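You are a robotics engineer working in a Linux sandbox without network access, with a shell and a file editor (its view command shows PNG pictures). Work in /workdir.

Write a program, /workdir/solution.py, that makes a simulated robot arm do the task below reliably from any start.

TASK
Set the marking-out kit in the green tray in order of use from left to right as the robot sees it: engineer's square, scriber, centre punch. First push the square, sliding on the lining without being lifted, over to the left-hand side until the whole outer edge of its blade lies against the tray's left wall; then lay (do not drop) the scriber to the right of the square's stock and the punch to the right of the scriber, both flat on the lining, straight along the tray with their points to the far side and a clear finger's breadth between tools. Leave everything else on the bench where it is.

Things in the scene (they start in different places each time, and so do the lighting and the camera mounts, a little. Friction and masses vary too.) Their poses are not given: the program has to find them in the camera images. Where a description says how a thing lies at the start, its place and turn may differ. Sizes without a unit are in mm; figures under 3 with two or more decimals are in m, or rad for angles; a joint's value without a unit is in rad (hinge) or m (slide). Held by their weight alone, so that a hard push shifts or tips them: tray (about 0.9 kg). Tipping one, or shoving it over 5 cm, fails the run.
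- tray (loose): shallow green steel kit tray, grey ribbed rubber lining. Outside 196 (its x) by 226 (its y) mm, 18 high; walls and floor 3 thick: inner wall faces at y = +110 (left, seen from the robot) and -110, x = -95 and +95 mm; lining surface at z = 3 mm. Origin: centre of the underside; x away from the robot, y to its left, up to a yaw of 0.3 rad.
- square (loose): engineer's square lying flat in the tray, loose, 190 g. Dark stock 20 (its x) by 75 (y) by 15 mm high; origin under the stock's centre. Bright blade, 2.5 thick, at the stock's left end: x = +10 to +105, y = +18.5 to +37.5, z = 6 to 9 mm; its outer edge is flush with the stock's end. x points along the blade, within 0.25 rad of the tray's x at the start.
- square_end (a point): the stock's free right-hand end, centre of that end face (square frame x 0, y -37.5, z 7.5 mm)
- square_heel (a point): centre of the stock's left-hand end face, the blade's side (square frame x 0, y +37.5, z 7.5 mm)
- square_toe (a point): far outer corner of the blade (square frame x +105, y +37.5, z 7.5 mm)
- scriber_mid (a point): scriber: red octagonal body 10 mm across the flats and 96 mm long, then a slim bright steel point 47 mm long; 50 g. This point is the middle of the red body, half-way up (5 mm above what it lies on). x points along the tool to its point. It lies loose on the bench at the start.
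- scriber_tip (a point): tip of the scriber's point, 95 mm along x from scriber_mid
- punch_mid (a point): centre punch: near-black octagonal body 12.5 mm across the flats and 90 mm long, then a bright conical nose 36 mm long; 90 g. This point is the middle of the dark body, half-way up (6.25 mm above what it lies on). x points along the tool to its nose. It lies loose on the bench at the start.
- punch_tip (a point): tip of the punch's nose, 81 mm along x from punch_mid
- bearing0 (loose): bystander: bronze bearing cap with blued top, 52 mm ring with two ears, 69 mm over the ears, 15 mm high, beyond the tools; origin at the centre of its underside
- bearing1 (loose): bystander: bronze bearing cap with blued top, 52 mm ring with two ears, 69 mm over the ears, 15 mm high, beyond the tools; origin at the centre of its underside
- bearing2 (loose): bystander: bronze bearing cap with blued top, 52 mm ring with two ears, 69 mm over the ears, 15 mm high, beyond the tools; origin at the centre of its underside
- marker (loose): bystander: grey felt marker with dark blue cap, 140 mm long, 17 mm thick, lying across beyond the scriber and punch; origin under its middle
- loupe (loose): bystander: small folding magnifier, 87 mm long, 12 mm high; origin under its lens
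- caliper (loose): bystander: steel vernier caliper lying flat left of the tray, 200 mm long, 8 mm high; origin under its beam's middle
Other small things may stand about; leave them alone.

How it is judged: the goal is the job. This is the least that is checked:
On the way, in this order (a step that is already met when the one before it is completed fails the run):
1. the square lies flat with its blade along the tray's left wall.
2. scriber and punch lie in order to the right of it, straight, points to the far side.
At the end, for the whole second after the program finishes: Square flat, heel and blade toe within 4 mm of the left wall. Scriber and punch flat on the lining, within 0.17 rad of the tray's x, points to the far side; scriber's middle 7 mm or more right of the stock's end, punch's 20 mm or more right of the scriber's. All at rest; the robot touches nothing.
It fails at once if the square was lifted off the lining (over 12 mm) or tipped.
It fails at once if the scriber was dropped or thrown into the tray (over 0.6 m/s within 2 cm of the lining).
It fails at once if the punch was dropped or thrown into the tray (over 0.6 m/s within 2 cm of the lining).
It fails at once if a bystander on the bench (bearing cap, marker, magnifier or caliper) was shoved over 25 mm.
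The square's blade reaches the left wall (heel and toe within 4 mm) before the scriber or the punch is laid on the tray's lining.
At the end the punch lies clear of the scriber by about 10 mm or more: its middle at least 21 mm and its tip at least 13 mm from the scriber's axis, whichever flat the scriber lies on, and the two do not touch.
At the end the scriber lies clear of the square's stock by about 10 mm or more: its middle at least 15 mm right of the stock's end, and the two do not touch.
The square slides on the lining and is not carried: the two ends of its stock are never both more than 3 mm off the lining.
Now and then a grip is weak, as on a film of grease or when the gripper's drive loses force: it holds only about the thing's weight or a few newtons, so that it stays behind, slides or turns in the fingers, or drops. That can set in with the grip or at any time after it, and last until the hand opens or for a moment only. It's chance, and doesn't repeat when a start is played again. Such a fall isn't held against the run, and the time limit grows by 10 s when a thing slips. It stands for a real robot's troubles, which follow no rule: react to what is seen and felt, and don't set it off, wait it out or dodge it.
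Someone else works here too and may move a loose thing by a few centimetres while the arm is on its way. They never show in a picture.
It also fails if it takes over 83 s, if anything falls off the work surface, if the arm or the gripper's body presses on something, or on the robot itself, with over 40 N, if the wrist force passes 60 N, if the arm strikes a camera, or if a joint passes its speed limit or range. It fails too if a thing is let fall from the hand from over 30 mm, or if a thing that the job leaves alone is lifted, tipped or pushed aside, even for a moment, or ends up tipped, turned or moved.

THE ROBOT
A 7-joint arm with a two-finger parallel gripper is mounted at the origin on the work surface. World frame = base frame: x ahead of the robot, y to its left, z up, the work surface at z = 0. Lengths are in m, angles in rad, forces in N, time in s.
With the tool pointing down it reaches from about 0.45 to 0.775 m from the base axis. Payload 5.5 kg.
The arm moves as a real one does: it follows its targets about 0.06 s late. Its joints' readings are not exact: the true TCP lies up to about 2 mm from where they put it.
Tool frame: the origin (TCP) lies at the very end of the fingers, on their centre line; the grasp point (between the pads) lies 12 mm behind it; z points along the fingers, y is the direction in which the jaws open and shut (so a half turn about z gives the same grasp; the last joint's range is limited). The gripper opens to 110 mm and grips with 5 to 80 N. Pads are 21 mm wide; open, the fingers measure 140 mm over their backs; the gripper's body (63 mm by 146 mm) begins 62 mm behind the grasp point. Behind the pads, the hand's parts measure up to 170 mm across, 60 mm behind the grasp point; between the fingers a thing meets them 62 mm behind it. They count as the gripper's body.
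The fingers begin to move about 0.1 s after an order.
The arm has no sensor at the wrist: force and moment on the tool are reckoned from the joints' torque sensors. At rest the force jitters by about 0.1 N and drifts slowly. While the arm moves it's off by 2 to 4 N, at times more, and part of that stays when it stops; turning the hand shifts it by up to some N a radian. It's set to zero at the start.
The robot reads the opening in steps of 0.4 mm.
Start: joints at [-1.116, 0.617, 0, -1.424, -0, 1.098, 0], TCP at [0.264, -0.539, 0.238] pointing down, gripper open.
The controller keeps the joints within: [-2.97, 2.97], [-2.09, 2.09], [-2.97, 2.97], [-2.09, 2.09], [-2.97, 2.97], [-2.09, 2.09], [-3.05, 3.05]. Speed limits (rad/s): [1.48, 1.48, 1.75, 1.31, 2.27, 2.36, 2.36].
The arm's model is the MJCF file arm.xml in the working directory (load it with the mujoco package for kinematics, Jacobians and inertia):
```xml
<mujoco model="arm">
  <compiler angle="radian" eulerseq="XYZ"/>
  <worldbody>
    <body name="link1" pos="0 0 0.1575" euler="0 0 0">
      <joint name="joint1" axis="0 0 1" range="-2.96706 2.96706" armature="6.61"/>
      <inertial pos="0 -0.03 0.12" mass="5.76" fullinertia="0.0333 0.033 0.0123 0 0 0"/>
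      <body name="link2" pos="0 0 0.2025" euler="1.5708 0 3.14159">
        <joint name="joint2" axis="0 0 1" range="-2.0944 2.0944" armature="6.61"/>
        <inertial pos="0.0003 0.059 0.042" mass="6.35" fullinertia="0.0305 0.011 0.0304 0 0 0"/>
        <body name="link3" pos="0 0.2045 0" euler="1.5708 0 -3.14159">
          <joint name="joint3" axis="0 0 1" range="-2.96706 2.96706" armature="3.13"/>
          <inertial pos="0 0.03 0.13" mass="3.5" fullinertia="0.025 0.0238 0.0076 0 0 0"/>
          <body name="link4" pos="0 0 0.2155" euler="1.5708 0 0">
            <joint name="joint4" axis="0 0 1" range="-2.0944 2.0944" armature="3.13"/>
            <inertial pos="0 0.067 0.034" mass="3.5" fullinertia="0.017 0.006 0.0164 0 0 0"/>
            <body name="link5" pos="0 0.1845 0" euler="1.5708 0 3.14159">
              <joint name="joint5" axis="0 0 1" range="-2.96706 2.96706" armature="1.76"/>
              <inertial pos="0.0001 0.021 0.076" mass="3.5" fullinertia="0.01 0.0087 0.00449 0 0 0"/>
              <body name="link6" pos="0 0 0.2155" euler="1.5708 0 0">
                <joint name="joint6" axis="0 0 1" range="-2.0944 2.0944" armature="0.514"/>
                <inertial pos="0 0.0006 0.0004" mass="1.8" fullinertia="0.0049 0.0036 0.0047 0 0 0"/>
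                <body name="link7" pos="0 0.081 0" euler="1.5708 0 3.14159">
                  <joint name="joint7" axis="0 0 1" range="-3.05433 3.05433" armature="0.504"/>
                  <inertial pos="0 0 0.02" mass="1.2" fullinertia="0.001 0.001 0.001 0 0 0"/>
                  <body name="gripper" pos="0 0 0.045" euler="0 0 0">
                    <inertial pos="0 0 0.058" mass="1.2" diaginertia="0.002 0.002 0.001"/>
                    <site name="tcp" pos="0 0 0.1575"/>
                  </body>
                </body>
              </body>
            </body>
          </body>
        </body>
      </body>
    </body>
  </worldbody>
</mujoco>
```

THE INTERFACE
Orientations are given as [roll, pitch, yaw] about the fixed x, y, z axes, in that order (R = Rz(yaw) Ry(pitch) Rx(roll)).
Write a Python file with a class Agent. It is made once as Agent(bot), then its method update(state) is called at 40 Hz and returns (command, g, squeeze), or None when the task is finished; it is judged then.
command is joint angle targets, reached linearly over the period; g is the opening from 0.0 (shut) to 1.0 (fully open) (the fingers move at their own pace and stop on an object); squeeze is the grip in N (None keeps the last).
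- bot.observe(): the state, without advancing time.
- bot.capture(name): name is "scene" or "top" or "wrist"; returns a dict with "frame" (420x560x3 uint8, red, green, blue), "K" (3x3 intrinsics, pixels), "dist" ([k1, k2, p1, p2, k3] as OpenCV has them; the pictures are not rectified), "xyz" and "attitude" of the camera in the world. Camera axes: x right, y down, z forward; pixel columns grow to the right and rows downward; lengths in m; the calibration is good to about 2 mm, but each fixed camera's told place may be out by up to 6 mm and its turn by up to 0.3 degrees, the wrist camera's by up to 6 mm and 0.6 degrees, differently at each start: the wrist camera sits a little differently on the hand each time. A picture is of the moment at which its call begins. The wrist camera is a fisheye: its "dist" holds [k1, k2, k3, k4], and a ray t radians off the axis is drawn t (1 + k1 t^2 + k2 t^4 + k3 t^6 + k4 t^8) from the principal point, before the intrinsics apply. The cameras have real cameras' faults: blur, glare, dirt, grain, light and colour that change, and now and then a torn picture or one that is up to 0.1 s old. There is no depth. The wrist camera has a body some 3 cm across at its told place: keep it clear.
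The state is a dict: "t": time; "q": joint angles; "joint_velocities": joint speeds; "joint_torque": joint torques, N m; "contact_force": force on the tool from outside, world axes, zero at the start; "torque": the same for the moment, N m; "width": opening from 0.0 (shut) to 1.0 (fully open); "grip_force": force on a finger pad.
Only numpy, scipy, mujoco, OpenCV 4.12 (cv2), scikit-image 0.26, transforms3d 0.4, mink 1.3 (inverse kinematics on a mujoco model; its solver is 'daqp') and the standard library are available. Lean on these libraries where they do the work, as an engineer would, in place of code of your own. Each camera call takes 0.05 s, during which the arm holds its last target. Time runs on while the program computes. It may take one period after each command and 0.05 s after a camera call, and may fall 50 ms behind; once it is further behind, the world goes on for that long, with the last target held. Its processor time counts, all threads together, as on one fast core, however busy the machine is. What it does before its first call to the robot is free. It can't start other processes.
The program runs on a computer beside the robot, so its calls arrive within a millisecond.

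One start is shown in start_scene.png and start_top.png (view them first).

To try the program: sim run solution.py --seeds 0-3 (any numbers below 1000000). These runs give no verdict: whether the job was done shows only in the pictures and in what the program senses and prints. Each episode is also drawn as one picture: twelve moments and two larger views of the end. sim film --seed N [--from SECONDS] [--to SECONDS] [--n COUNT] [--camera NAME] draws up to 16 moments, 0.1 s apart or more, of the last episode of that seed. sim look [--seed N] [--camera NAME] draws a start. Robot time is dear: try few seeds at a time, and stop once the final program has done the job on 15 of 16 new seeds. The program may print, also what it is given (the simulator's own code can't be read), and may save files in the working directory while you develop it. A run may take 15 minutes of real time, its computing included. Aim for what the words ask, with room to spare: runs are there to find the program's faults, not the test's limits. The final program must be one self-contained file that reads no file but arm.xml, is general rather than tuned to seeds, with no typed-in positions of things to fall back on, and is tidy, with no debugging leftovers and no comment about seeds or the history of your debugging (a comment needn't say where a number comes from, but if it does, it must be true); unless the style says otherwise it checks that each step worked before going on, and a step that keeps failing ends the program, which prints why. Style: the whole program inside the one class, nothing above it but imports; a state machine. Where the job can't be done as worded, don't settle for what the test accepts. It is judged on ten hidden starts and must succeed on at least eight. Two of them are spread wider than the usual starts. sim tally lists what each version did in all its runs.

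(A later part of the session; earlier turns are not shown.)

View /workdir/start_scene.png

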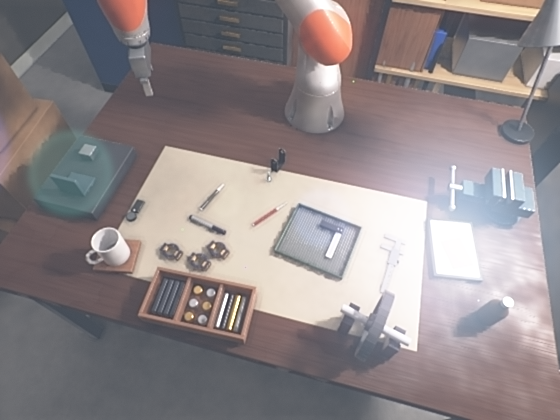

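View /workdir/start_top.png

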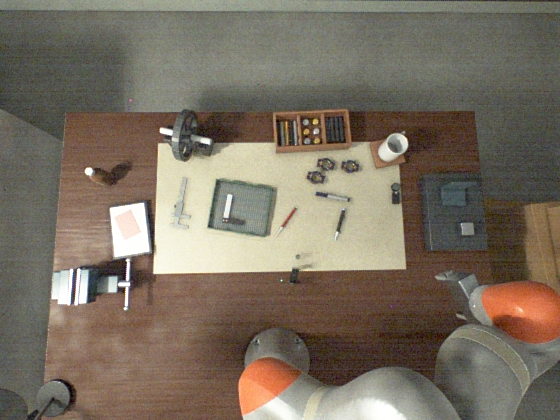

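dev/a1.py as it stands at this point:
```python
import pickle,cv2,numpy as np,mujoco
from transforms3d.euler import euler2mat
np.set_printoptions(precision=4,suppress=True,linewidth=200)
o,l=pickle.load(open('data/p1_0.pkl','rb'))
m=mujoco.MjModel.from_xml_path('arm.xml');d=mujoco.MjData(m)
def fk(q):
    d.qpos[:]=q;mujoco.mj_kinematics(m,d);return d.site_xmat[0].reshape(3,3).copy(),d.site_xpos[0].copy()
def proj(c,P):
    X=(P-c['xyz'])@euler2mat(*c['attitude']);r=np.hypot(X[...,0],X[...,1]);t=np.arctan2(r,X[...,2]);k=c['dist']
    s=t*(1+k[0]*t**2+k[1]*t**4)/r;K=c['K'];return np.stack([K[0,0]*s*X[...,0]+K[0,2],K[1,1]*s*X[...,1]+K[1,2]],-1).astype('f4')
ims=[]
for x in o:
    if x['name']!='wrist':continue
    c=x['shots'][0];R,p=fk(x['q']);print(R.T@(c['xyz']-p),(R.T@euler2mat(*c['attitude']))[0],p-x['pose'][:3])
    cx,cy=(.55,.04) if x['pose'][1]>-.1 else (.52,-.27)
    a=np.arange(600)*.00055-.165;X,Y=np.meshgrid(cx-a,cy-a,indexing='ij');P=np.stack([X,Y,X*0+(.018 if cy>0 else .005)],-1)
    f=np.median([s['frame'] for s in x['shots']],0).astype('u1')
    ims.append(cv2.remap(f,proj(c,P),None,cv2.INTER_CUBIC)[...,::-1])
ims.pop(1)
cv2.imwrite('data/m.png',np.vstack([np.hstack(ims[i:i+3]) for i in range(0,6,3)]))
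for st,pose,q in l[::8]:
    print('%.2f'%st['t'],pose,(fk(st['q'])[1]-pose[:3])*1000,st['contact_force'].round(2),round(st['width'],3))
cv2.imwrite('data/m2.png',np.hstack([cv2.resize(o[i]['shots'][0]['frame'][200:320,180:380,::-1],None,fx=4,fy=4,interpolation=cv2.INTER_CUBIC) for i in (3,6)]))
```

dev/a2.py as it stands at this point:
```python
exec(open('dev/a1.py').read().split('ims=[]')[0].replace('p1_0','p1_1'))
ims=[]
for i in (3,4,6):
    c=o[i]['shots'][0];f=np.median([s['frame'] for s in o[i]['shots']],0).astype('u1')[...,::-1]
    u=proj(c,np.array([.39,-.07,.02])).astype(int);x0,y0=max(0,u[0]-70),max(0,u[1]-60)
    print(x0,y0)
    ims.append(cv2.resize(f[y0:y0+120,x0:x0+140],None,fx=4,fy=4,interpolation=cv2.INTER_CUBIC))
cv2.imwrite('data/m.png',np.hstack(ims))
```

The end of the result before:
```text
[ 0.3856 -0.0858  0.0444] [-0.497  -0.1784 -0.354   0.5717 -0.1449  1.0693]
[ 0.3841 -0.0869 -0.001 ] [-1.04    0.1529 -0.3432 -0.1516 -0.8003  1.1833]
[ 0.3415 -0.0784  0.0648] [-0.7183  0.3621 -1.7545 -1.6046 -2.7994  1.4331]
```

```bash
cd /workdir; cat > solution.py <<'E'
from types import SimpleNamespace

import cv2
import mink
import mujoco
import numpy as np
from scipy.interpolate import CubicSpline
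from scipy.optimize import least_squares
from scipy.spatial.transform import Rotation


class Agent:
    """Sets a square, a scriber and a centre punch out in a tray.

    A state machine: each state is a generator that yields once per control period and
    returns the name of the next state. "inspect" looks into the tray and picks the next job.

        survey -> calibrate -> inspect -> done
        inspect -> approach_square -> push_square -> inspect
        inspect -> find_tool -> approach_tool -> grasp_tool -> carry_tool -> lay_tool -> inspect

    A thing's pose is (x, y, yaw). The hand always points down; its pose is (x, y, z, heading),
    the heading being the direction from the fingers to the wrist camera. Units: m, rad, N, s.
    """

    # Arm and hand.
    PERIOD = 0.025
    JOINT_SPEED = 0.78 * np.array([1.48, 1.48, 1.75, 1.31, 2.27, 2.36, 2.36])
    REACH = (0.43, 0.76)
    STROKE = 0.110
    SQUEEZE = 25.0
    FINGER_HALF_WIDTH = 0.0105
    FINGER_THICKNESS = 0.010       # near the tip
    CAMERA_AHEAD = 0.077
    TIP_CLEARANCE = 0.0028         # fingertips over a surface; covers the arm's 2 mm error
    HOVER_Z = 0.028                # just over the tray's rim
    TRAVEL_Z = 0.075               # over small things that stand about
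    LOOK_Z = 0.10

    # Tray, square and tools.
    INNER = np.array([0.095, 0.110])
    WALL = 0.003
    LINING_Z = 0.003
    RIM_Z = 0.018
    BLADE_Z = 0.0115
    TOOLS = {
        "scriber": SimpleNamespace(radius=0.005, half=0.048, tip=0.095, slot=(-0.021, 0.004)),
        "punch": SimpleNamespace(radius=0.00625, half=0.045, tip=0.081, slot=(-0.016, -0.036)),
    }
    BALANCE = 0.005                # a tool's point puts its balance a little ahead of its middle
    FLUSH = 0.002                  # largest gap left between blade and wall

    # Picture channels, and the least contrast at which each thing counts as seen.
    GREY, LOG_GREY, GREEN, DARK, BLUE = range(5)
    MIN_SCORE = {"tray": 0.05, "square": 0.08, "scriber": 0.08, "punch": 0.15}

    MAX_VISITS = {"survey": 3, "calibrate": 3, "approach_square": 6, "push_square": 4,
                  "find_tool": 10, "grasp_tool": 8}

    def __init__(self, bot):
        self.bot = bot
        model = mujoco.MjModel.from_xml_path("arm.xml")
        self.arm = mink.Configuration(model)
        self.hand_task = mink.FrameTask("tcp", "site", position_cost=1.0, orientation_cost=0.2)
        self.elbow_task = mink.PostureTask(model, cost=np.array([0, 0, 0.01, 0, 0, 0, 0]))
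        self.limits = [mink.ConfigurationLimit(model, min_distance_from_limits=0.03)]

        self.sensed = bot.observe()
        self.q = np.array(self.sensed["q"])
        self.hand = self.hand_pose(self.q)
        self.home = self.hand.copy()
        self.opening = self.STROKE
        self.mount = np.zeros(6)   # wrist camera's shift and turn from its told pose
        self.poses = {}
        self.laid = set()
        self.tool = None
        self.grip = None
        self.visits = {}
        self.state = "survey"
        self.steps = self.survey()

    def update(self, state):
        self.sensed = state
        while self.state not in ("done", "failed"):
            try:
                next(self.steps)
                return self.q.copy(), self.opening / self.STROKE, self.SQUEEZE
            except StopIteration as end:
                self.enter(end.value)
        return None

    def enter(self, state):
        self.visits[state] = self.visits.get(state, 0) + 1
        if self.visits[state] > self.MAX_VISITS.get(state, np.inf):
            state = self.fail(f"the step {state} keeps failing")
        self.state = state
        if state not in ("done", "failed"):
            self.steps = getattr(self, state)()

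    def say(self, text):
        print(f"{self.sensed['t']:5.1f} s  {text}")

    def fail(self, reason):
        self.say(f"giving up: {reason}")
        return "failed"

    # ------------------------------------------------------------------ states

    def survey(self):
        """Find the tray and the tools roughly, in the overhead camera."""
        yield from self.move(self.home)
        view = yield from self.look("top")
        centre, half = (np.mean(self.REACH), 0.0), (0.22, 0.52)
        self.poses["tray"] = self.scan(view, "tray", centre, half, 0.004, np.arange(-0.5, 0.51, 0.05))
        if self.poses["tray"] is None:
            self.say("no tray in the overhead picture")
            return "survey"
        for name in self.TOOLS:
            self.poses[name] = self.scan(view, name, centre, half, 0.003, np.arange(0, np.pi, 0.1))
        return "calibrate"

    def calibrate(self):
        """Find how the wrist camera sits: the tray must lie alike in views from three headings."""
        views = []
        for turn in (-1.8, -0.9, 0.0):
            tray = self.poses["tray"]
            yield from self.move(self.camera_over(tray[:2], self.LOOK_Z, tray[2] + turn))
            views.append((yield from self.look()))
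            if not self.find_tray(views[-1]):
                self.say("the tray is not where it was")
                return "survey"
        pose, mount = self.fit(views, "tray", self.poses["tray"], free_mount=True)
        if pose is None or np.linalg.norm(mount[:3]) > 0.014:
            self.say("the views of the tray disagree")
            return "calibrate"
        self.poses["tray"], self.mount = pose, mount
        return "inspect"

    def inspect(self):
        """Look into the tray and choose the first thing that is not in its place."""
        self.opening = self.STROKE
        for height in (self.LOOK_Z, self.LOOK_Z + 0.03, self.LOOK_Z + 0.06):
            tray = self.poses["tray"]
            yield from self.move(self.camera_over(self.to_world(tray, (0.01, 0)), height, tray[2]))
            view = yield from self.look()
            if self.find_tray(view) and self.find_square(view):
                break
        else:
            return self.fail("the tray and the square cannot be made out")
        gaps = self.wall_gaps()
        self.say(f"heel and toe are {gaps[0] * 1e3:.1f} and {gaps[1] * 1e3:.1f} mm from the wall")
        if gaps.max() > self.FLUSH:
            return "approach_square"
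        for name in self.TOOLS:
            if name not in self.laid or not self.in_slot(view, name):
                self.laid.discard(name)
                self.tool = name
                return "find_tool"
        self.say("the kit is set out")
        return "done"

    def approach_square(self):
        """Bring the shut fingers over the inner corner between stock and blade."""
        self.opening = 0.0
        square = self.poses["square"]
        yield from self.travel(self.corner_pose(square, 0.005, self.HOVER_Z))
        view = yield from self.look()
        if not (self.find_tray(view) and self.find_square(view)):
            yield from self.rise(self.TRAVEL_Z)
            return "inspect"
        if np.linalg.norm(self.poses["square"][:2] - square[:2]) > 0.005:
            self.say("the square has been moved")
            return "approach_square"
        return "push_square"

    def push_square(self):
        """Seat the fingers in the square's inner corner and slide it up to the left wall."""
        tray, square = self.poses["tray"], self.poses["square"]
        z = self.LINING_Z + self.TIP_CLEARANCE
        yield from self.move(self.corner_pose(square, 0.005, self.HOVER_Z))
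        if (yield from self.move(self.corner_pose(square, 0.005, z), 0.04, self.force_over(8))):
            self.say("the fingers met something on the way down")
            yield from self.rise(self.TRAVEL_Z)
            return "inspect"
        yield from self.move(self.corner_pose(square, 0.0, z), 0.03, self.force_over(15))

        # Slide and straighten it, clear of the near and far walls, to just short of the left wall.
        x, y = self.to_local(tray, square[:2])
        goal = (np.clip(x, -0.078, -0.022), max(y, self.INNER[1] - 0.0375 - 0.003))
        goal = np.r_[self.to_world(tray, goal), tray[2]]
        yield from self.move(self.corner_pose(goal, 0.0, z), 0.07, self.force_over(15))

        # Close the gap that the camera shows; the wall lines the blade up.
        for _ in range(3):
            view = yield from self.look()
            if not (self.find_tray(view) and self.find_square(view)):
                break
            heel, toe = self.wall_gaps()
            if max(heel, toe) < 0.0006:
                break
            gap = max(0.8 * heel + 0.2 * toe, 0.0) + 0.0007
            yield from self.move(self.shifted(0.0, min(gap, 0.015)), 0.012, self.force_over(10))
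        yield from self.move(self.shifted(0.003, -0.004), 0.04)
        yield from self.rise(self.TRAVEL_Z)
        return "inspect"

    def find_tool(self):
        """Look at the tool from above, where it was last seen; failing that, search the bench."""
        self.opening = self.STROKE
        last = self.poses[self.tool]
        places = [] if last is None else [(last[:2], self.TRAVEL_Z, 0.07), (last[:2], 0.16, 0.2)]
        for azimuth in (-0.5, 0.0, 0.5):
            places.append((np.mean(self.REACH) * self.unit(azimuth), 0.16, 0.2))
        for centre, height, half in places:
            heading = np.arctan2(centre[1], centre[0])
            if last is not None:
                heading += np.clip(self.wrap(last[2] - heading), -1.5, 1.5)
            yield from self.travel(self.camera_over(centre, height, heading))
            view = yield from self.look()
            if self.find_loose_tool(view, self.tool, centre, half):
                return "approach_tool"
        return self.fail(f"the {self.tool} cannot be found")

    def approach_tool(self):
        """Turn the hand along the tool, camera towards its point, and look again from close by."""
        pose = self.poses[self.tool]
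        self.opening = 0.05
        above = self.camera_over(self.to_world(pose, (0.04, 0)), self.TRAVEL_Z, pose[2])
        yield from self.travel(above)
        view = yield from self.look()
        if not self.find_loose_tool(view, self.tool, pose[:2], 0.06):
            self.say(f"the {self.tool} is not where it was")
            return "find_tool"
        seen = self.poses[self.tool]
        if np.linalg.norm(seen[:2] - pose[:2]) > 0.012 or abs(self.wrap(seen[2] - pose[2])) > 0.3:
            self.say(f"the {self.tool} lies differently now")
            return "approach_tool"
        return "grasp_tool"

    def grasp_tool(self):
        name, pose = self.tool, self.poses[self.tool]
        self.grip = self.plan_grip(name)
        if self.grip is None:
            return self.fail(f"there is no room for the fingers beside the {name}")
        self.opening = self.grip.opening
        x, y = self.to_world(pose, (self.grip.along, 0))
        yield from self.travel((x, y, self.HOVER_Z, pose[2]))
        view = yield from self.look()
        seen = self.fit([view], name, pose)[0]
        if seen is None or abs(self.to_local(pose, seen[:2])[1]) > 0.004:
            self.say(f"the {name} is not between the fingers")
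            yield from self.rise(self.TRAVEL_Z)
            return "find_tool"
        blocked = yield from self.move((x, y, self.grip.z, pose[2]), 0.04, self.force_over(8))
        if not blocked:
            yield from self.set_jaws(0.0)
        if blocked or not self.holding():
            self.say(f"the grip on the {name} failed")
            yield from self.set_jaws(self.grip.opening)
            yield from self.rise(self.TRAVEL_Z)
            return "find_tool"
        return "carry_tool"

    def carry_tool(self):
        """Carry the tool over its place; look where the tray is now and how the tool is held."""
        self.visits["approach_tool"] = 0
        slipped = lambda: not self.holding()
        if (yield from self.rise(self.TRAVEL_Z, slipped)):
            return "recover_tool"
        for _ in range(3):
            if (yield from self.move(self.slot_pose(self.TRAVEL_Z), 0.3, slipped)):
                return "recover_tool"
            view = yield from self.look()
            if slipped():
                return "recover_tool"
            if self.find_tray(view):
                break
        else:
            return self.fail("the tray cannot be made out")
        self.measure_hold(view)
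        return "lay_tool"

    def lay_tool(self):
        """Lower the tool until the lining is felt, then let go."""
        z = self.LINING_Z + self.grip.z - self.grip.floor
        yield from self.move(self.slot_pose(self.TRAVEL_Z))
        for height, speed, force in ((z + 0.02, 0.12, 12), (z + 0.002, 0.04, 8), (z - 0.002, 0.006, 3)):
            touched = self.force_over(force)
            stopped = yield from self.move(self.slot_pose(height), speed,
                                           lambda: touched() or not self.holding())
            if not self.holding():
                return "recover_tool"
            if stopped:
                break
        yield from self.set_jaws(2 * self.TOOLS[self.tool].radius + 0.010)
        self.laid.add(self.tool)
        yield from self.rise(self.TRAVEL_Z)
        return "inspect"

    def recover_tool(self):
        """The tool has left the fingers: look for it under the hand."""
        self.say(f"the {self.tool} slipped out of the fingers")
        self.poses[self.tool] = self.hand[[0, 1, 3]]
        yield from self.rise(self.TRAVEL_Z)
        return "find_tool"

    # ------------------------------------------------------------------ task geometry

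    @staticmethod
    def wrap(angle):
        return (angle + np.pi) % (2 * np.pi) - np.pi

    @staticmethod
    def unit(angle):
        return np.array([np.cos(angle), np.sin(angle)])

    @staticmethod
    def to_world(pose, points):
        c, s = np.cos(pose[2]), np.sin(pose[2])
        return np.asarray(points) @ np.array([[c, s], [-s, c]]) + pose[:2]

    @staticmethod
    def to_local(pose, points):
        c, s = np.cos(pose[2]), np.sin(pose[2])
        return (np.asarray(points) - pose[:2]) @ np.array([[c, -s], [s, c]])

    def wall_gaps(self):
        """Distances of the square's heel and toe from the left wall."""
        ends = self.to_world(self.poses["square"], [(0, 0.0375), (0.105, 0.0375)])
        return self.INNER[1] - self.to_local(self.poses["tray"], ends)[:, 1]

    def corner_pose(self, square, clearance, z):
        """Hand pose with the shut fingers in the square's inner corner."""
        corner = (0.010 + self.FINGER_HALF_WIDTH + clearance,
                  0.0185 - self.FINGER_THICKNESS - 2 * clearance)
        return np.r_[self.to_world(square, corner), z, square[2]]

    def slot_pose(self, z):
        """Hand pose that puts the held tool over its place in the tray."""
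        tray, (x, y) = self.poses["tray"], self.TOOLS[self.tool].slot
        return np.r_[self.to_world(tray, (x + self.grip.along, y)), z, tray[2]]

    def in_slot(self, view, name):
        tray, slot = self.poses["tray"], self.TOOLS[name].slot
        self.poses[name] = np.r_[self.to_world(tray, slot), tray[2]]
        if not self.find_loose_tool(view, name, self.poses[name][:2], 0.03):
            self.say(f"the {name} is not in its place")
            return False
        dx, dy = self.to_local(tray, self.poses[name][:2]) - slot
        turn = self.wrap(self.poses[name][2] - tray[2])
        self.say(f"the {name} is off its place by {dx * 1e3:.1f}, {dy * 1e3:.1f} mm, {turn:.3f} rad")
        return abs(dx) < 0.017 and abs(dy) < 0.007 and abs(turn) < 0.09

    def floor_under(self, point):
        inside = np.all(np.abs(self.to_local(self.poses["tray"], point)) < self.INNER + self.WALL)
        return self.LINING_Z if inside else 0.0

    def clearance(self, points, ignore=None):
        """Distance of each point from the tray's walls, the square and the tools laid so far."""
        def to_box(pose, centre, half):
            over = np.abs(self.to_local(pose, points) - centre) - half
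            return np.linalg.norm(np.maximum(over, 0), axis=-1) + np.minimum(over.max(-1), 0)

        distances = [np.abs(to_box(self.poses["tray"], 0, self.INNER + self.WALL / 2)) - self.WALL / 2,
                     to_box(self.poses["square"], (0, 0), (0.010, 0.0375)),
                     to_box(self.poses["square"], (0.0575, 0.028), (0.0475, 0.0095))]
        for name in self.laid - {ignore}:
            tool = self.TOOLS[name]
            distances.append(to_box(self.poses[name], ((tool.tip - tool.half) / 2, 0),
                                    ((tool.tip + tool.half) / 2, tool.radius)))
        return np.min(distances, axis=0)

    def plan_grip(self, name):
        """The grip nearest the tool's balance point that leaves room for both fingers."""
        tool, pose = self.TOOLS[name], self.poses[name]
        choices = sorted(np.arange(-0.035, 0.036, 0.005), key=lambda along: abs(along - self.BALANCE))
        for along in choices:
            for play in (0.008, 0.004):
                across = tool.radius + play + np.linspace(0, self.FINGER_THICKNESS + 0.002, 7)
                lengthwise = along + np.linspace(-1, 1, 11) * self.FINGER_HALF_WIDTH
                prints = np.stack(np.meshgrid(lengthwise, np.r_[across, -across]), -1)
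                if self.clearance(self.to_world(pose, prints), name).min() > 0.002:
                    floor = self.floor_under(self.to_world(pose, (along, 0)))
                    return SimpleNamespace(along=along, opening=2 * (tool.radius + play),
                                           floor=floor, z=floor + self.TIP_CLEARANCE)
        return None

    # ------------------------------------------------------------------ motion

    def hand_frame(self, q):
        self.arm.update(q)
        return self.arm.get_transform_frame_to_world("tcp", "site").as_matrix()

    def hand_pose(self, q):
        frame = self.hand_frame(q)
        return self.unwound(np.r_[frame[:3, 3], np.arctan2(-frame[1, 0], -frame[0, 0])])

    def unwound(self, pose):
        """The pose with its heading within half a turn of the arm's, as the last joint needs."""
        azimuth = np.arctan2(pose[1], pose[0])
        return np.r_[pose[:3], azimuth + self.wrap(pose[3] - azimuth)]

    def shifted(self, ahead, left):
        return np.r_[self.to_world(self.hand[[0, 1, 3]], (ahead, left)), self.hand[2:]]

    def camera_over(self, point, z, heading):
        """Hand pose that puts the camera over a point, or as near as the arm reaches."""
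        xy = point - self.CAMERA_AHEAD * self.unit(heading)
        radius = np.linalg.norm(xy)
        return np.r_[xy * np.clip(radius, *self.REACH) / radius, z, heading]

    def solve(self, pose, q):
        """Joint angles for a hand pose; the elbow swings out to spare the last joint's range."""
        c, s = self.unit(pose[3])
        rotation = mink.SO3.from_matrix(np.array([[-c, -s, 0], [-s, c, 0], [0, 0, -1.0]]))
        self.hand_task.set_target(mink.SE3.from_rotation_and_translation(rotation, pose[:3]))
        twist = (pose[3] - np.arctan2(pose[1], pose[0])) / np.pi
        self.elbow_task.set_target(np.array([0, 0, 0.4 * twist ** 3, 0, 0, 0, 0]))
        self.arm.update(q)
        for _ in range(8):
            step = mink.solve_ik(self.arm, [self.hand_task, self.elbow_task], 1.0, "daqp", 1e-7,
                                 limits=self.limits)
            self.arm.integrate_inplace(step, 1.0)
            if np.abs(step).max() < 2e-3:
                break
        return self.arm.q.copy()

    def move(self, goal, speed=0.45, stop=None):
        """Move the hand along a straight line. Returns True if stop() ended the move."""
        start, goal = self.hand, self.unwound(np.asarray(goal, float))
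        if abs(self.wrap(goal[3] - start[3])) < 0.3 and abs(goal[3] - np.arctan2(*goal[1::-1])) > 2.95:
            goal[3] = start[3] + self.wrap(goal[3] - start[3])
        length, turn = np.linalg.norm(goal[:3] - start[:3]), abs(goal[3] - start[3])
        if length < 2e-4 and turn < 2e-3:
            return False
        knots = np.linspace(0, 1, 3 + int(max(length / 0.04, turn / 0.25)))
        joints = [self.q]
        for u in knots[1:]:
            joints.append(self.solve(start + u * (goal - start), joints[-1]))
        path = CubicSpline(knots, joints)

        # Cruise as fast as the hand and joint limits allow, between two smooth ramps.
        slope = np.abs(path(np.linspace(0, 1, 40), 1)).max(0)
        cruise = max(length / speed, (slope / self.JOINT_SPEED).max(), 0.1)
        ramp = np.clip(0.1 + max(length, 0.15 * turn) / cruise, 0.1, 0.45)
        cruise = max(cruise, ramp)
        times = np.arange(self.PERIOD / 2, cruise + ramp, self.PERIOD)
        rate = np.sin(np.pi / 2 * np.clip(np.minimum(times, cruise + ramp - times) / ramp, 0, 1)) ** 2
        progress = np.cumsum(rate) / rate.sum()
        for i, u in enumerate(progress):
            self.q, self.hand = path(u), start + u * (goal - start)
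            yield
            if stop is not None and stop():
                # Brake if moving briskly in the clear; else fall back to where the arm has got to.
                step = u - progress[max(i - 1, 0)]
                tail = u + step * np.cumsum(np.linspace(1, 0, 8)) if speed > 0.15 else [u - 2.5 * step]
                for v in np.clip(tail, 0, 1):
                    self.q, self.hand = path(v), start + v * (goal - start)
                    yield
                return True
        return False

    def rise(self, z, stop=None):
        goal = np.r_[self.hand[:2], max(z, self.hand[2]), self.hand[3]]
        return (yield from self.move(goal, 0.2, stop))

    def travel(self, goal):
        """Go to a pose, keeping at travelling height unless it is close by."""
        goal = np.asarray(goal, float)
        if np.linalg.norm(goal[:2] - self.hand[:2]) > 0.01 or abs(self.wrap(goal[3] - self.hand[3])) > 0.3:
            yield from self.rise(self.TRAVEL_Z)
            yield from self.move(np.r_[goal[:2], max(goal[2], self.TRAVEL_Z), goal[3]])
        yield from self.move(goal, 0.2)

    def wait(self, seconds):
        for _ in range(round(seconds / self.PERIOD)):
            yield

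    def force_over(self, limit):
        """A test for the force on the hand having changed by more than limit from now."""
        rest = np.array(self.sensed["contact_force"])
        return lambda: np.linalg.norm(self.sensed["contact_force"] - rest) > limit

    def jaw_gap(self):
        return self.sensed["width"] * self.STROKE

    def set_jaws(self, opening):
        """Order an opening and wait until the fingers have come to rest."""
        self.opening = opening
        yield from self.wait(0.2)
        for _ in range(15):
            before = self.jaw_gap()
            yield from self.wait(0.1)
            if abs(self.jaw_gap() - before) < 0.0005:
                break

    def holding(self):
        return abs(self.jaw_gap() - 2 * self.TOOLS[self.tool].radius) < 0.003

    # ------------------------------------------------------------------ pictures

    def look(self, camera="wrist"):
        """The median of three pictures taken at rest, which rids them of tears and some grain."""
        if camera == "wrist":
            yield from self.wait(0.225)
        shots = [self.bot.capture(camera) for _ in range(3)]
        yield
        return self.make_view(shots, camera == "wrist", self.sensed)

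    def make_view(self, shots, on_wrist, sensed):
        a, b, c = (shot["frame"] for shot in shots)
        rgb = np.maximum(np.minimum(a, b), np.minimum(np.maximum(a, b), c)).astype(np.float32)
        grey = cv2.cvtColor(rgb, cv2.COLOR_RGB2GRAY)
        level = float(np.median(grey[::8, ::8]))
        red, green, blue = cv2.split(cv2.log(rgb + 0.2 * level))
        channels = [grey / level, cv2.log(grey + 0.2 * level), green - red,
                    -red - 0.5 * np.maximum(red - green, 0), blue]
        shot = shots[-1]
        view = SimpleNamespace(K=np.array(shot["K"]), dist=np.array(shot["dist"]), on_wrist=on_wrist,
                               xyz=np.array(shot["xyz"]), channels=channels,
                               rotation=Rotation.from_euler("xyz", shot["attitude"]).as_matrix())
        if on_wrist:
            hidden = self.hand_mask(view, sensed)
            for channel in channels:
                channel[hidden] = np.nan
        return view

    def hand_mask(self, view, sensed):
        """Pixels that the fingers and the gripper's body hide."""
        frame = self.hand_frame(sensed["q"])
        mask = np.zeros(view.channels[0].shape, np.uint8)

        def outline(points):
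            return self.project(view, np.array(points) @ frame[:3, :3].T + frame[:3, 3]).astype(np.int32)

        inner = sensed["width"] * self.STROKE / 2
        for side in (-1, 1):
            finger = [(x, side * (inner + y), z) for x in (-0.014, 0.014)
                      for y, z in ((-0.002, 0.001), (0.013, 0.001), (-0.002, -0.07), (0.019, -0.07))]
            cv2.fillConvexPoly(mask, cv2.convexHull(outline(finger)), 1)
        edge = outline([(-0.024, y, -0.074) for y in np.linspace(-0.09, 0.09, 13)])
        edge = edge[np.argsort(edge[:, 0])]
        cv2.fillPoly(mask, [np.vstack([edge, mask.shape[::-1], (0, len(mask))]).astype(np.int32)], 1)
        return mask > 0

    def camera_pose(self, view, mount=None):
        if not view.on_wrist:
            return view.rotation, view.xyz
        mount = self.mount if mount is None else mount
        return view.rotation @ cv2.Rodrigues(mount[3:])[0], view.xyz + view.rotation @ mount[:3]

    def project(self, view, points, mount=None):
        """Pixels of world points in a wrist view."""
        rotation, origin = self.camera_pose(view, mount)
        rays = (points.reshape(-1, 1, 3) - origin) @ rotation
        pixels = cv2.fisheye.distortPoints(rays[..., :2] / np.maximum(rays[..., 2:], 1e-3), view.K, view.dist)
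        return pixels.reshape(points.shape[:-1] + (2,)).astype(np.float32)

    def plan_view(self, view, channels, pose, z, half, step):
        """Channels resampled on the plane at height z; columns run along the pose's x, rows its y."""
        rotation, origin = self.camera_pose(view)
        count = np.round(np.asarray(half) / step).astype(int)
        c, s = step * self.unit(pose[2])
        corner = np.r_[self.to_world(pose, -count * step), z]
        to_ray = rotation.T @ np.column_stack([(c, s, 0), (-s, c, 0), corner - origin])
        lens = cv2.fisheye if view.on_wrist else cv2
        maps = lens.initUndistortRectifyMap(view.K, view.dist, np.eye(3), np.linalg.inv(to_ray),
                                            tuple(int(n) for n in 2 * count + 1), cv2.CV_32FC1)
        return [cv2.remap(view.channels[k], *maps, cv2.INTER_LINEAR, borderValue=np.nan) for k in channels]

    # ------------------------------------------------------------------ finding things

    def feature_z(self, name, point):
        """Height of the features by which a thing is found."""
        if name in self.TOOLS:
            return self.floor_under(point) + self.TOOLS[name].radius
        return self.RIM_Z if name == "tray" else self.BLADE_Z

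    def contrasts(self, name, patch):
        """Contrasts that are all positive where the thing lies.

        patch(channel, x0, x1, y0, y1) is the mean over a box in the thing's frame, in mm.
        """
        if name == "tray":
            def side(band):
                rim, inside, outside = band(-3, 3), band(-22, -6), band(6, 16)
                return (2 * patch(self.GREEN, *rim) - patch(self.GREEN, *outside) - patch(self.GREEN, *inside)
                        + 0.3 * (patch(self.LOG_GREY, *outside) - patch(self.LOG_GREY, *rim)))

            return [side(lambda a, b: (s * (96 + a), s * (96 + b), -95, 95)) for s in (-1, 1)] + \
                   [side(lambda a, b: (-80, 80, s * (111 + a), s * (111 + b))) for s in (-1, 1)]
        if name == "square":
            def grey(*box):
                return patch(self.LOG_GREY, *box)

            found = [grey(x, x + 45, 21, 35) - grey(x, x + 45, y, y + 6) for x in (12, 58) for y in (11, 39)]
            return found + [grey(12, 24, 21, 35) - grey(-8, 8, 21, 35),
                            grey(91, 103, 21, 35) - grey(107, 113, 21, 35)]
        channel, sign = (self.GREEN, -1) if name == "scriber" else (self.DARK, 1)
        half, radius = 1e3 * self.TOOLS[name].half, 1e3 * self.TOOLS[name].radius
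        cuts = np.linspace(2 - half, half - 2, 4)
        cores = [patch(channel, a, b, 2 - radius, radius - 2) for a, b in zip(cuts, cuts[1:])]
        found = [sign * (core - patch(channel, a, b, s * (radius + 3), s * (radius + 8)))
                 for core, a, b in zip(cores, cuts, cuts[1:]) for s in (-1, 1)]
        return found + [sign * (core - patch(channel, s * (half + 3), s * (half + 14), 2 - radius, radius - 2))
                        for core, s in ((cores[0], -1), (cores[-1], 1))]

    def scan(self, view, name, centre, half, step, yaws):
        """The best pose of a thing on a grid of places and turns, or None if nothing fits."""
        channels = {"tray": (self.GREEN, self.LOG_GREY), "square": (self.LOG_GREY,),
                    "scriber": (self.GREEN,), "punch": (self.DARK,)}[name]
        margin = int((0.07 if name in self.TOOLS else 0.135) / step) + 2
        half = np.broadcast_to(half, 2)
        z = self.feature_z(name, centre)
        flat = self.plan_view(view, channels, np.r_[centre, 0], z, half + 1.3 * margin * step, step)
        if np.isnan(flat[0]).all():
            return None
        flat = [np.nan_to_num(image - np.nanmedian(image[::4, ::4])) for image in flat]
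        middle = (np.array(flat[0].shape[::-1]) - 1) / 2
        best_score, best = self.MIN_SCORE[name], None
        for yaw in yaws:
            c, s = self.unit(yaw)
            turn = np.array([[c, -s], [s, c]])
            count = (np.abs(turn.T) @ half / step).astype(int)
            (cols, rows), warp = 2 * count + 1, np.column_stack([turn, middle - turn @ (count + margin)])
            sums = {k: cv2.integral(cv2.warpAffine(image, warp, (cols + 2 * margin, rows + 2 * margin),
                                                   flags=cv2.INTER_LINEAR | cv2.WARP_INVERSE_MAP),
                                    sdepth=cv2.CV_32F) for k, image in zip(channels, flat)}

            def patch(channel, *box):
                x0, x1, y0, y1 = (margin + round(v * 1e-3 / step) for v in sorted(box[:2]) + sorted(box[2:]))
                strip = sums[channel][y1 + 1:y1 + 1 + rows] - sums[channel][y0:y0 + rows]
                return (strip[:, x1 + 1:x1 + 1 + cols] - strip[:, x0:x0 + cols]) / ((x1 + 1 - x0) * (y1 + 1 - y0))

            found = np.array(self.contrasts(name, patch))
            weight = 0.8 if name in self.TOOLS else 0.3
            score = weight * found.min(0) + (1 - weight) * found.mean(0)
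            row, col = np.nonzero(score > best_score)
            places = centre + step * (np.column_stack([col, row]) - count) @ turn.T
            allowed = np.all(np.abs(places - centre) <= half, axis=1)
            if name == "punch" and "square" in self.poses:      # the stock is a dark bar too
                allowed &= np.linalg.norm(places - self.poses["square"][:2], axis=1) > 0.018
            if allowed.any():
                k = np.argmax(np.where(allowed, score[row, col], -np.inf))
                best_score, best = score[row[k], col[k]], np.r_[places[k], yaw]
        return best

    def outline(self, name, pose, camera, z):
        """A thing's visible edges: points in its frame, their heights and outward normals."""
        if name == "tray":
            (x0, y0), (x1, y1) = -self.INNER - self.WALL, self.INNER + self.WALL
        elif name == "square":
            x0, x1, y0, y1 = 0.010, 0.105, 0.0185, 0.0375
        else:
            x1, y1 = self.TOOLS[name].half, self.TOOLS[name].radius
            x0, y0 = -x1, -y1
        corners = np.array([(x0, y0), (x1, y0), (x1, y1), (x0, y1)])
        eye = self.to_local(pose, camera[:2])
        edges = []
        for a, b in zip(corners, np.roll(corners, -1, axis=0)):
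            length = np.linalg.norm(b - a)
            normal = np.array([b[1] - a[1], a[0] - b[0]]) / length
            from_outside = (eye - a) @ normal > 0
            height = z
            if name == "tray" and from_outside:                         # the wall's foot shows
                height = 0.0
            if name == "square" and from_outside and normal[0] < 0:     # the stock hides the root
                height = self.RIM_Z
            for u in np.linspace(0, 1, max(3, int(length / 0.009)) + 4)[2:-2]:
                edges.append((*(a + u * (b - a)), height, *normal))
        edges = np.array(edges)
        return edges[:, :2], edges[:, 2], edges[:, 3:]

    def measure_edges(self, view, name, pose, z, mount, span):
        """Search across each point of the outline for the edge; returns the rays that meet it."""
        channel, sign = {"tray": (self.GREEN, 1), "square": (self.GREY, 1),
                         "scriber": (self.GREEN, -1), "punch": (self.GREY, -1)}[name]
        rotation, origin = self.camera_pose(view, mount)
        points, heights, normals = self.outline(name, pose, origin, z)
        offsets = np.arange(-span - 0.001, span + 0.0011, 0.0005)
        tangents = normals[:, ::-1] * (1, -1)
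        profiles = 0
        for slide in (-0.002, -0.001, 0, 0.001, 0.002):
            xy = (points + slide * tangents)[:, None] + offsets[:, None] * normals[:, None]
            xyz = np.dstack([self.to_world(pose, xy), np.repeat(heights[:, None], len(offsets), 1)])
            profiles = profiles + cv2.remap(view.channels[channel], self.project(view, xyz, mount), None,
                                            cv2.INTER_LINEAR, borderValue=np.nan)
        drop = sign * (profiles[:, :-4] - profiles[:, 4:])
        keep = ~np.isnan(drop).any(1)
        drop = np.maximum(drop[keep], 0)
        near_peak = np.abs(np.arange(drop.shape[1]) - drop.argmax(1)[:, None]) <= 3
        weights = near_peak * np.maximum(drop - 0.6 * drop.max(1, keepdims=True), 0) + 1e-12
        shift = np.where(drop.max(1) > 0, weights @ offsets[2:-2] / weights.sum(1), span)
        points, heights, normals = points[keep], heights[keep], normals[keep]
        met = np.column_stack([self.to_world(pose, points + shift[:, None] * normals), heights])
        return SimpleNamespace(view=view, rays=(met - origin) @ rotation, points=points,
                               heights=heights, normals=normals, share=keep.mean())

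    def fit(self, views, name, pose, z=None, free_mount=False):
        """Fit a thing's outline to its edges in wrist views. Returns (pose or None, mount).

        The unknowns, in mm and mrad, are the pose, a swelling of the outline by blur and,
        if asked for, the camera's mount.
        """
        z = self.feature_z(name, pose[:2]) if z is None else z
        prior = np.array([30, 30, 300, 1.0] + ([4, 4, 4, 6, 6, 6] if free_mount else []))

        def unpack(x):
            return pose + 1e-3 * x[:3], 1e-3 * x[4:] if free_mount else self.mount

        def misses(x, edges):
            at, mount = unpack(x)
            rotation, origin = self.camera_pose(edges.view, mount)
            rays = edges.rays @ rotation.T
            met = origin[:2] + rays[:, :2] * ((edges.heights - origin[2]) / rays[:, 2])[:, None]
            return 1e3 * np.sum((self.to_local(at, met) - edges.points) * edges.normals, 1) - x[3]

        x = np.zeros(len(prior))
        for span in (0.014, 0.006, 0.003) if free_mount else (0.006, 0.003):
            at, mount = unpack(x)
            found = [self.measure_edges(view, name, at, z, mount, span) for view in views]
            x = least_squares(lambda x: np.concatenate([misses(x, e) for e in found] + [x / prior]),
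                              x, loss="cauchy", f_scale=200 * span, ftol=1e-4, max_nfev=15).x
        good = abs(x[3]) < 2.5 and all(
            e.share > 0.3 and np.mean(np.abs(misses(x, e)) < 1.2) > 0.65 for e in found)
        at, mount = unpack(x)
        return (at if good else None), mount

    def locate(self, view, name, centre, half, yaws):
        """Scan for a thing, fit it and note its pose. Returns whether it was found."""
        pose = self.scan(view, name, centre, half, 0.002 if half < 0.15 else 0.003, yaws)
        if pose is not None:
            pose = self.fit([view], name, pose)[0]
        if pose is not None:
            self.poses[name] = pose
        return pose is not None

    def find_tray(self, view):
        tray = self.poses["tray"]
        return self.locate(view, "tray", tray[:2], 0.07, tray[2] + np.arange(-0.3, 0.31, 0.03))

    def find_square(self, view):
        tray = self.poses["tray"]
        return self.locate(view, "square", self.to_world(tray, (-0.047, 0)), 0.09,
                           tray[2] + np.arange(-0.6, 0.61, 0.05))

    def find_loose_tool(self, view, name, centre, half):
        """Locate a tool's body, then tell by its point which way it lies."""
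        if not self.locate(view, name, centre, half, np.arange(0, np.pi, 0.08)):
            return False
        pose = self.poses[name]
        if self.point_strength(view, name, pose + (0, 0, np.pi)) > self.point_strength(view, name, pose):
            pose[2] = self.wrap(pose[2] + np.pi)
        return True

    def point_strength(self, view, name, pose):
        """How strongly something slim and bright stands out where the tool's point would be."""
        centre = np.r_[self.to_world(pose, (self.TOOLS[name].half + 0.020, 0)), pose[2]]
        strip, = self.plan_view(view, [self.BLUE], centre, self.feature_z(name, pose[:2]), (0.009, 0.008), 0.001)
        strip = strip[:, ~np.isnan(strip).any(0)]
        if not strip.size:
            return 0.0
        across = np.median(strip, axis=1)
        return 2 * across[6:11].max() - across[:6].min() - across[11:].min()

    def measure_hold(self, view):
        """Correct the grip for any slide of the tool along the fingers."""
        held = self.shifted(-self.grip.along, 0)
        z = self.hand[2] + self.TOOLS[self.tool].radius - self.TIP_CLEARANCE
        seen = self.fit([view], self.tool, held[[0, 1, 3]], z)[0]
        if seen is not None:
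            self.grip.along = self.to_local(seen, self.hand[:2])[0]
E
cat > dev/t1.py <<'E'
import sys,pickle,time,numpy as np,cv2
sys.path.insert(0,'.')
from solution import Agent
np.set_printoptions(precision=4,suppress=True,linewidth=200)
class Bot:
    def observe(s): return dict(q=np.array([-1.116,.617,0,-1.424,0,1.098,0]),t=0,width=1)
A=Agent(Bot())
for tw in (3.14,-3.14,2.5):
  for r in (.45,.6,.75):
    q=A.solve(np.array([r,0,.003,0]),np.array([0,.617,0,-1.424,0,1.098,0]))
    for u in np.linspace(0,1,14): q=A.solve(np.array([r,0,.003,tw*u]),q)
    print(tw,r,q,A.hand_pose(q))
o,l=pickle.load(open('data/p1_0.pkl','rb'))
c=o[0]['shots'][0]
ims=[]
for i in range(3,15):
    f=cv2.imread(f'pics/look_{i}.png');s=dict(c,frame=f[...,::-1].copy())
    v=A.make_view([s]*3,False,None);t=time.process_time()
    centre,half=(np.mean(A.REACH),0.),(.22,.52)
    A.poses={};A.poses['tray']=A.scan(v,'tray',centre,half,.004,np.arange(-.5,.51,.05))
    for n in A.TOOLS: A.poses[n]=A.scan(v,n,centre,half,.003,np.arange(0,np.pi,.1))
    print(i,A.poses,time.process_time()-t)
    f=cv2.resize(f,None,fx=2,fy=2)
    def px(xy,z=.01):
        X=(np.c_[xy,np.full(len(xy),z)]-v.xyz)@v.rotation;return (2*(X/X[:,2:])@v.K.T)[:,:2].astype('i4')
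    for n,(a,b),col in (('tray',(.098,.113),(0,255,0)),('scriber',(.05,.012),(0,0,255)),('punch',(.05,.012),(255,0,0))):
        if A.poses[n] is not None: cv2.polylines(f,[px(A.to_world(A.poses[n],[(a,b),(a,-b),(-a,-b),(-a,b)]))],True,col,1)
    ims.append(f[190:600,260:860])
cv2.imwrite('data/m.png',np.vstack([np.hstack(ims[i:i+3]) for i in range(0,12,3)]))
for fn,idx in (('p1_0',(4,6,7,8)),('p1_1',(4,5,6))):
    o,l=pickle.load(open(f'data/{fn}.pkl','rb'));A=Agent(Bot())
    v=A.make_view(o[0]['shots'],False,None);A.poses['tray']=A.scan(v,'tray',centre,half,.004,np.arange(-.5,.51,.05));print(A.poses)
    vs=[A.make_view(o[i]['shots'],True,dict(q=o[i]['q'],width=o[i]['g'])) for i in idx]
    for k in range(2):
        for v in vs:
            t=time.process_time();print(A.find_tray(v),A.poses['tray'],A.find_square(v),A.poses.get('square'),time.process_time()-t)
        p,m=A.fit(vs,'tray',A.poses['tray'],free_mount=True);print(p,m);A.mount=m
E
python dev/t1.py
```

View /workdir/data/m.png

```text
3.14 0.45 [-0.3251  0.8357  0.3994 -1.9632 -0.6778  0.478  -2.5686] [0.45  0.    0.003 3.14 ]
3.14 0.6 [-0.2612  1.0175  0.3994 -1.4844 -0.5102  0.7443 -2.7925] [ 0.6   -0.     0.003  3.14 ]
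3.14 0.75 [-0.1509  1.303   0.3994 -0.8107 -0.4365  1.091  -2.9676] [0.75  0.    0.003 3.14 ]
-3.14 0.45 [ 0.3251  0.8357 -0.3994 -1.9632  0.6778  0.478   2.5686] [ 0.45  -0.     0.003 -3.14 ]
-3.14 0.6 [ 0.2612  1.0175 -0.3994 -1.4844  0.5102  0.7443  2.7925] [ 0.6    0.     0.003 -3.14 ]
-3.14 0.75 [ 0.1509  1.303  -0.3994 -0.8107  0.4365  1.091   2.9676] [ 0.75  -0.     0.003 -3.14 ]
2.5 0.45 [-0.1652  0.7995  0.2016 -1.9632 -0.3652  0.4136 -2.1869] [0.45  0.    0.003 2.5  ]
2.5 0.6 [-0.1334  0.9841  0.2016 -1.4844 -0.2619  0.6997 -2.3184] [0.6   0.    0.003 2.5  ]
2.5 0.75 [-0.0775  1.2811  0.2016 -0.8107 -0.221   1.0659 -2.4109] [0.75  0.    0.003 2.5  ]
3 {'tray': array([ 0.6268,  0.157 , -0.25  ]), 'scriber': array([ 0.4743, -0.3736,  0.5   ]), 'punch': array([ 0.5819, -0.1566,  1.9   ])} 0.8008093019999998
4 {'tray': array([ 0.5832, -0.0046,  0.05  ]), 'scriber': array([ 0.5331, -0.3994,  1.1   ]), 'punch': array([ 0.4572, -0.2016,  3.    ])} 0.8087506489999998
5 {'tray': array([ 0.5244,  0.1642, -0.3   ]), 'scriber': array([ 0.638, -0.227,  0.2  ]), 'punch': array([ 0.4873, -0.3119,  2.8   ])} 0.8509959939999998
6 {'tray': array([ 0.5528,  0.0203, -0.1   ]), 'scriber': array([ 0.589, -0.414,  0.   ]), 'punch': array([ 0.4669, -0.2149,  2.7   ])} 0.7644309150000002
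7 {'tray': array([ 0.5253, -0.0326, -0.05  ]), 'scriber': array([ 0.5266, -0.2909,  2.8   ]), 'punch': array([ 0.4268, -0.1934,  2.9   ])} 0.7782341490000002
8 {'tray': array([ 0.5841,  0.0471, -0.2   ]), 'scriber': array([ 0.4039, -0.2396,  1.3   ]), 'punch': array([ 0.4086, -0.3808,  1.5   ])} 0.8046971969999994
9 {'tray': array([0.5262, 0.1069, 0.15  ]), 'scriber': array([ 0.451 , -0.3353,  1.    ]), 'punch': array([ 0.491 , -0.1699,  0.7   ])} 0.8572420389999991
10 {'tray': array([0.5801, 0.018 , 0.15  ]), 'scriber': array([ 0.4774, -0.348 ,  0.5   ]), 'punch': array([ 0.4826, -0.2294,  1.7   ])} 0.8445316599999995
11 {'tray': array([ 0.6139,  0.0901, -0.25  ]), 'scriber': array([ 0.5079, -0.144 ,  2.4   ]), 'punch': array([ 0.4461, -0.3061,  2.3   ])} 0.7682354719999989
12 {'tray': array([ 0.4365,  0.1914, -0.3   ]), 'scriber': array([ 0.6006, -0.1492,  2.    ]), 'punch': array([ 0.5563, -0.4485,  0.5   ])} 0.7669132909999998
13 {'tray': array([ 0.626 ,  0.1733, -0.2   ]), 'scriber': array([ 0.571 , -0.0435,  2.2   ]), 'punch': array([ 0.4204, -0.3039,  2.5   ])} 0.788746475
14 {'tray': array([ 0.5373,  0.0734, -0.15  ]), 'scriber': array([ 0.4987, -0.2619,  2.8   ]), 'punch': array([ 0.4867, -0.4168,  0.2   ])} 0.7917859459999992
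{'tray': array([ 0.5319,  0.053 , -0.3   ])}
True [ 0.5262  0.0549 -0.2784] True [ 0.4727  0.055  -0.1676] 0.1772954060000007
True [ 0.5288  0.0494 -0.2836] True [ 0.438   0.0489 -0.0737] 0.1430359050000014
True [ 0.5305  0.0563 -0.2811] True [ 0.477   0.0572 -0.1631] 0.15334090300000014
True [ 0.533   0.0549 -0.281 ] True [ 0.4804  0.0548 -0.164 ] 0.15710842000000014
[ 0.5296  0.054  -0.2935] [ 0.0003 -0.0029 -0.0003  0.0026  0.0019  0.0143]
True [ 0.5293  0.0541 -0.2923] True [ 0.4758  0.0551 -0.181 ] 0.14756896300000122
True [ 0.5294  0.0539 -0.2965] True [ 0.439   0.0545 -0.0804] 0.13160288300000111
True [ 0.5296  0.0537 -0.2942] True [ 0.4762  0.0551 -0.1771] 0.14486378700000024
True [ 0.5296  0.054  -0.2953] True [ 0.4772  0.0546 -0.1791] 0.1672769970000001
[ 0.5296  0.054  -0.2934] [ 0.0002 -0.003  -0.0003  0.0023  0.002   0.0142]
{'tray': array([0.5914, 0.0237, 0.15  ])}
True [0.5877 0.0277 0.1731] True [0.5543 0.0289 0.3844] 0.18937041699999924
True [0.5872 0.0256 0.1731] True [0.5569 0.0274 0.3806] 0.14410592599999994
True [0.5863 0.0257 0.1753] True [0.5567 0.0278 0.384 ] 0.15637796799999926
[0.5873 0.0257 0.1672] [-0.0012 -0.0012 -0.0001 -0.0005  0.0008  0.0073]
True [0.5874 0.0258 0.1662] True [0.5541 0.027  0.3776] 0.1590072729999985
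True [0.5874 0.0259 0.1665] True [0.5571 0.028  0.3742] 0.15363209300000236
True [0.5872 0.0256 0.169 ] True [0.5575 0.028  0.3771] 0.17680023400000167
[0.5873 0.0257 0.1672] [-0.0012 -0.0012 -0.0001 -0.0004  0.0008  0.0073]
```

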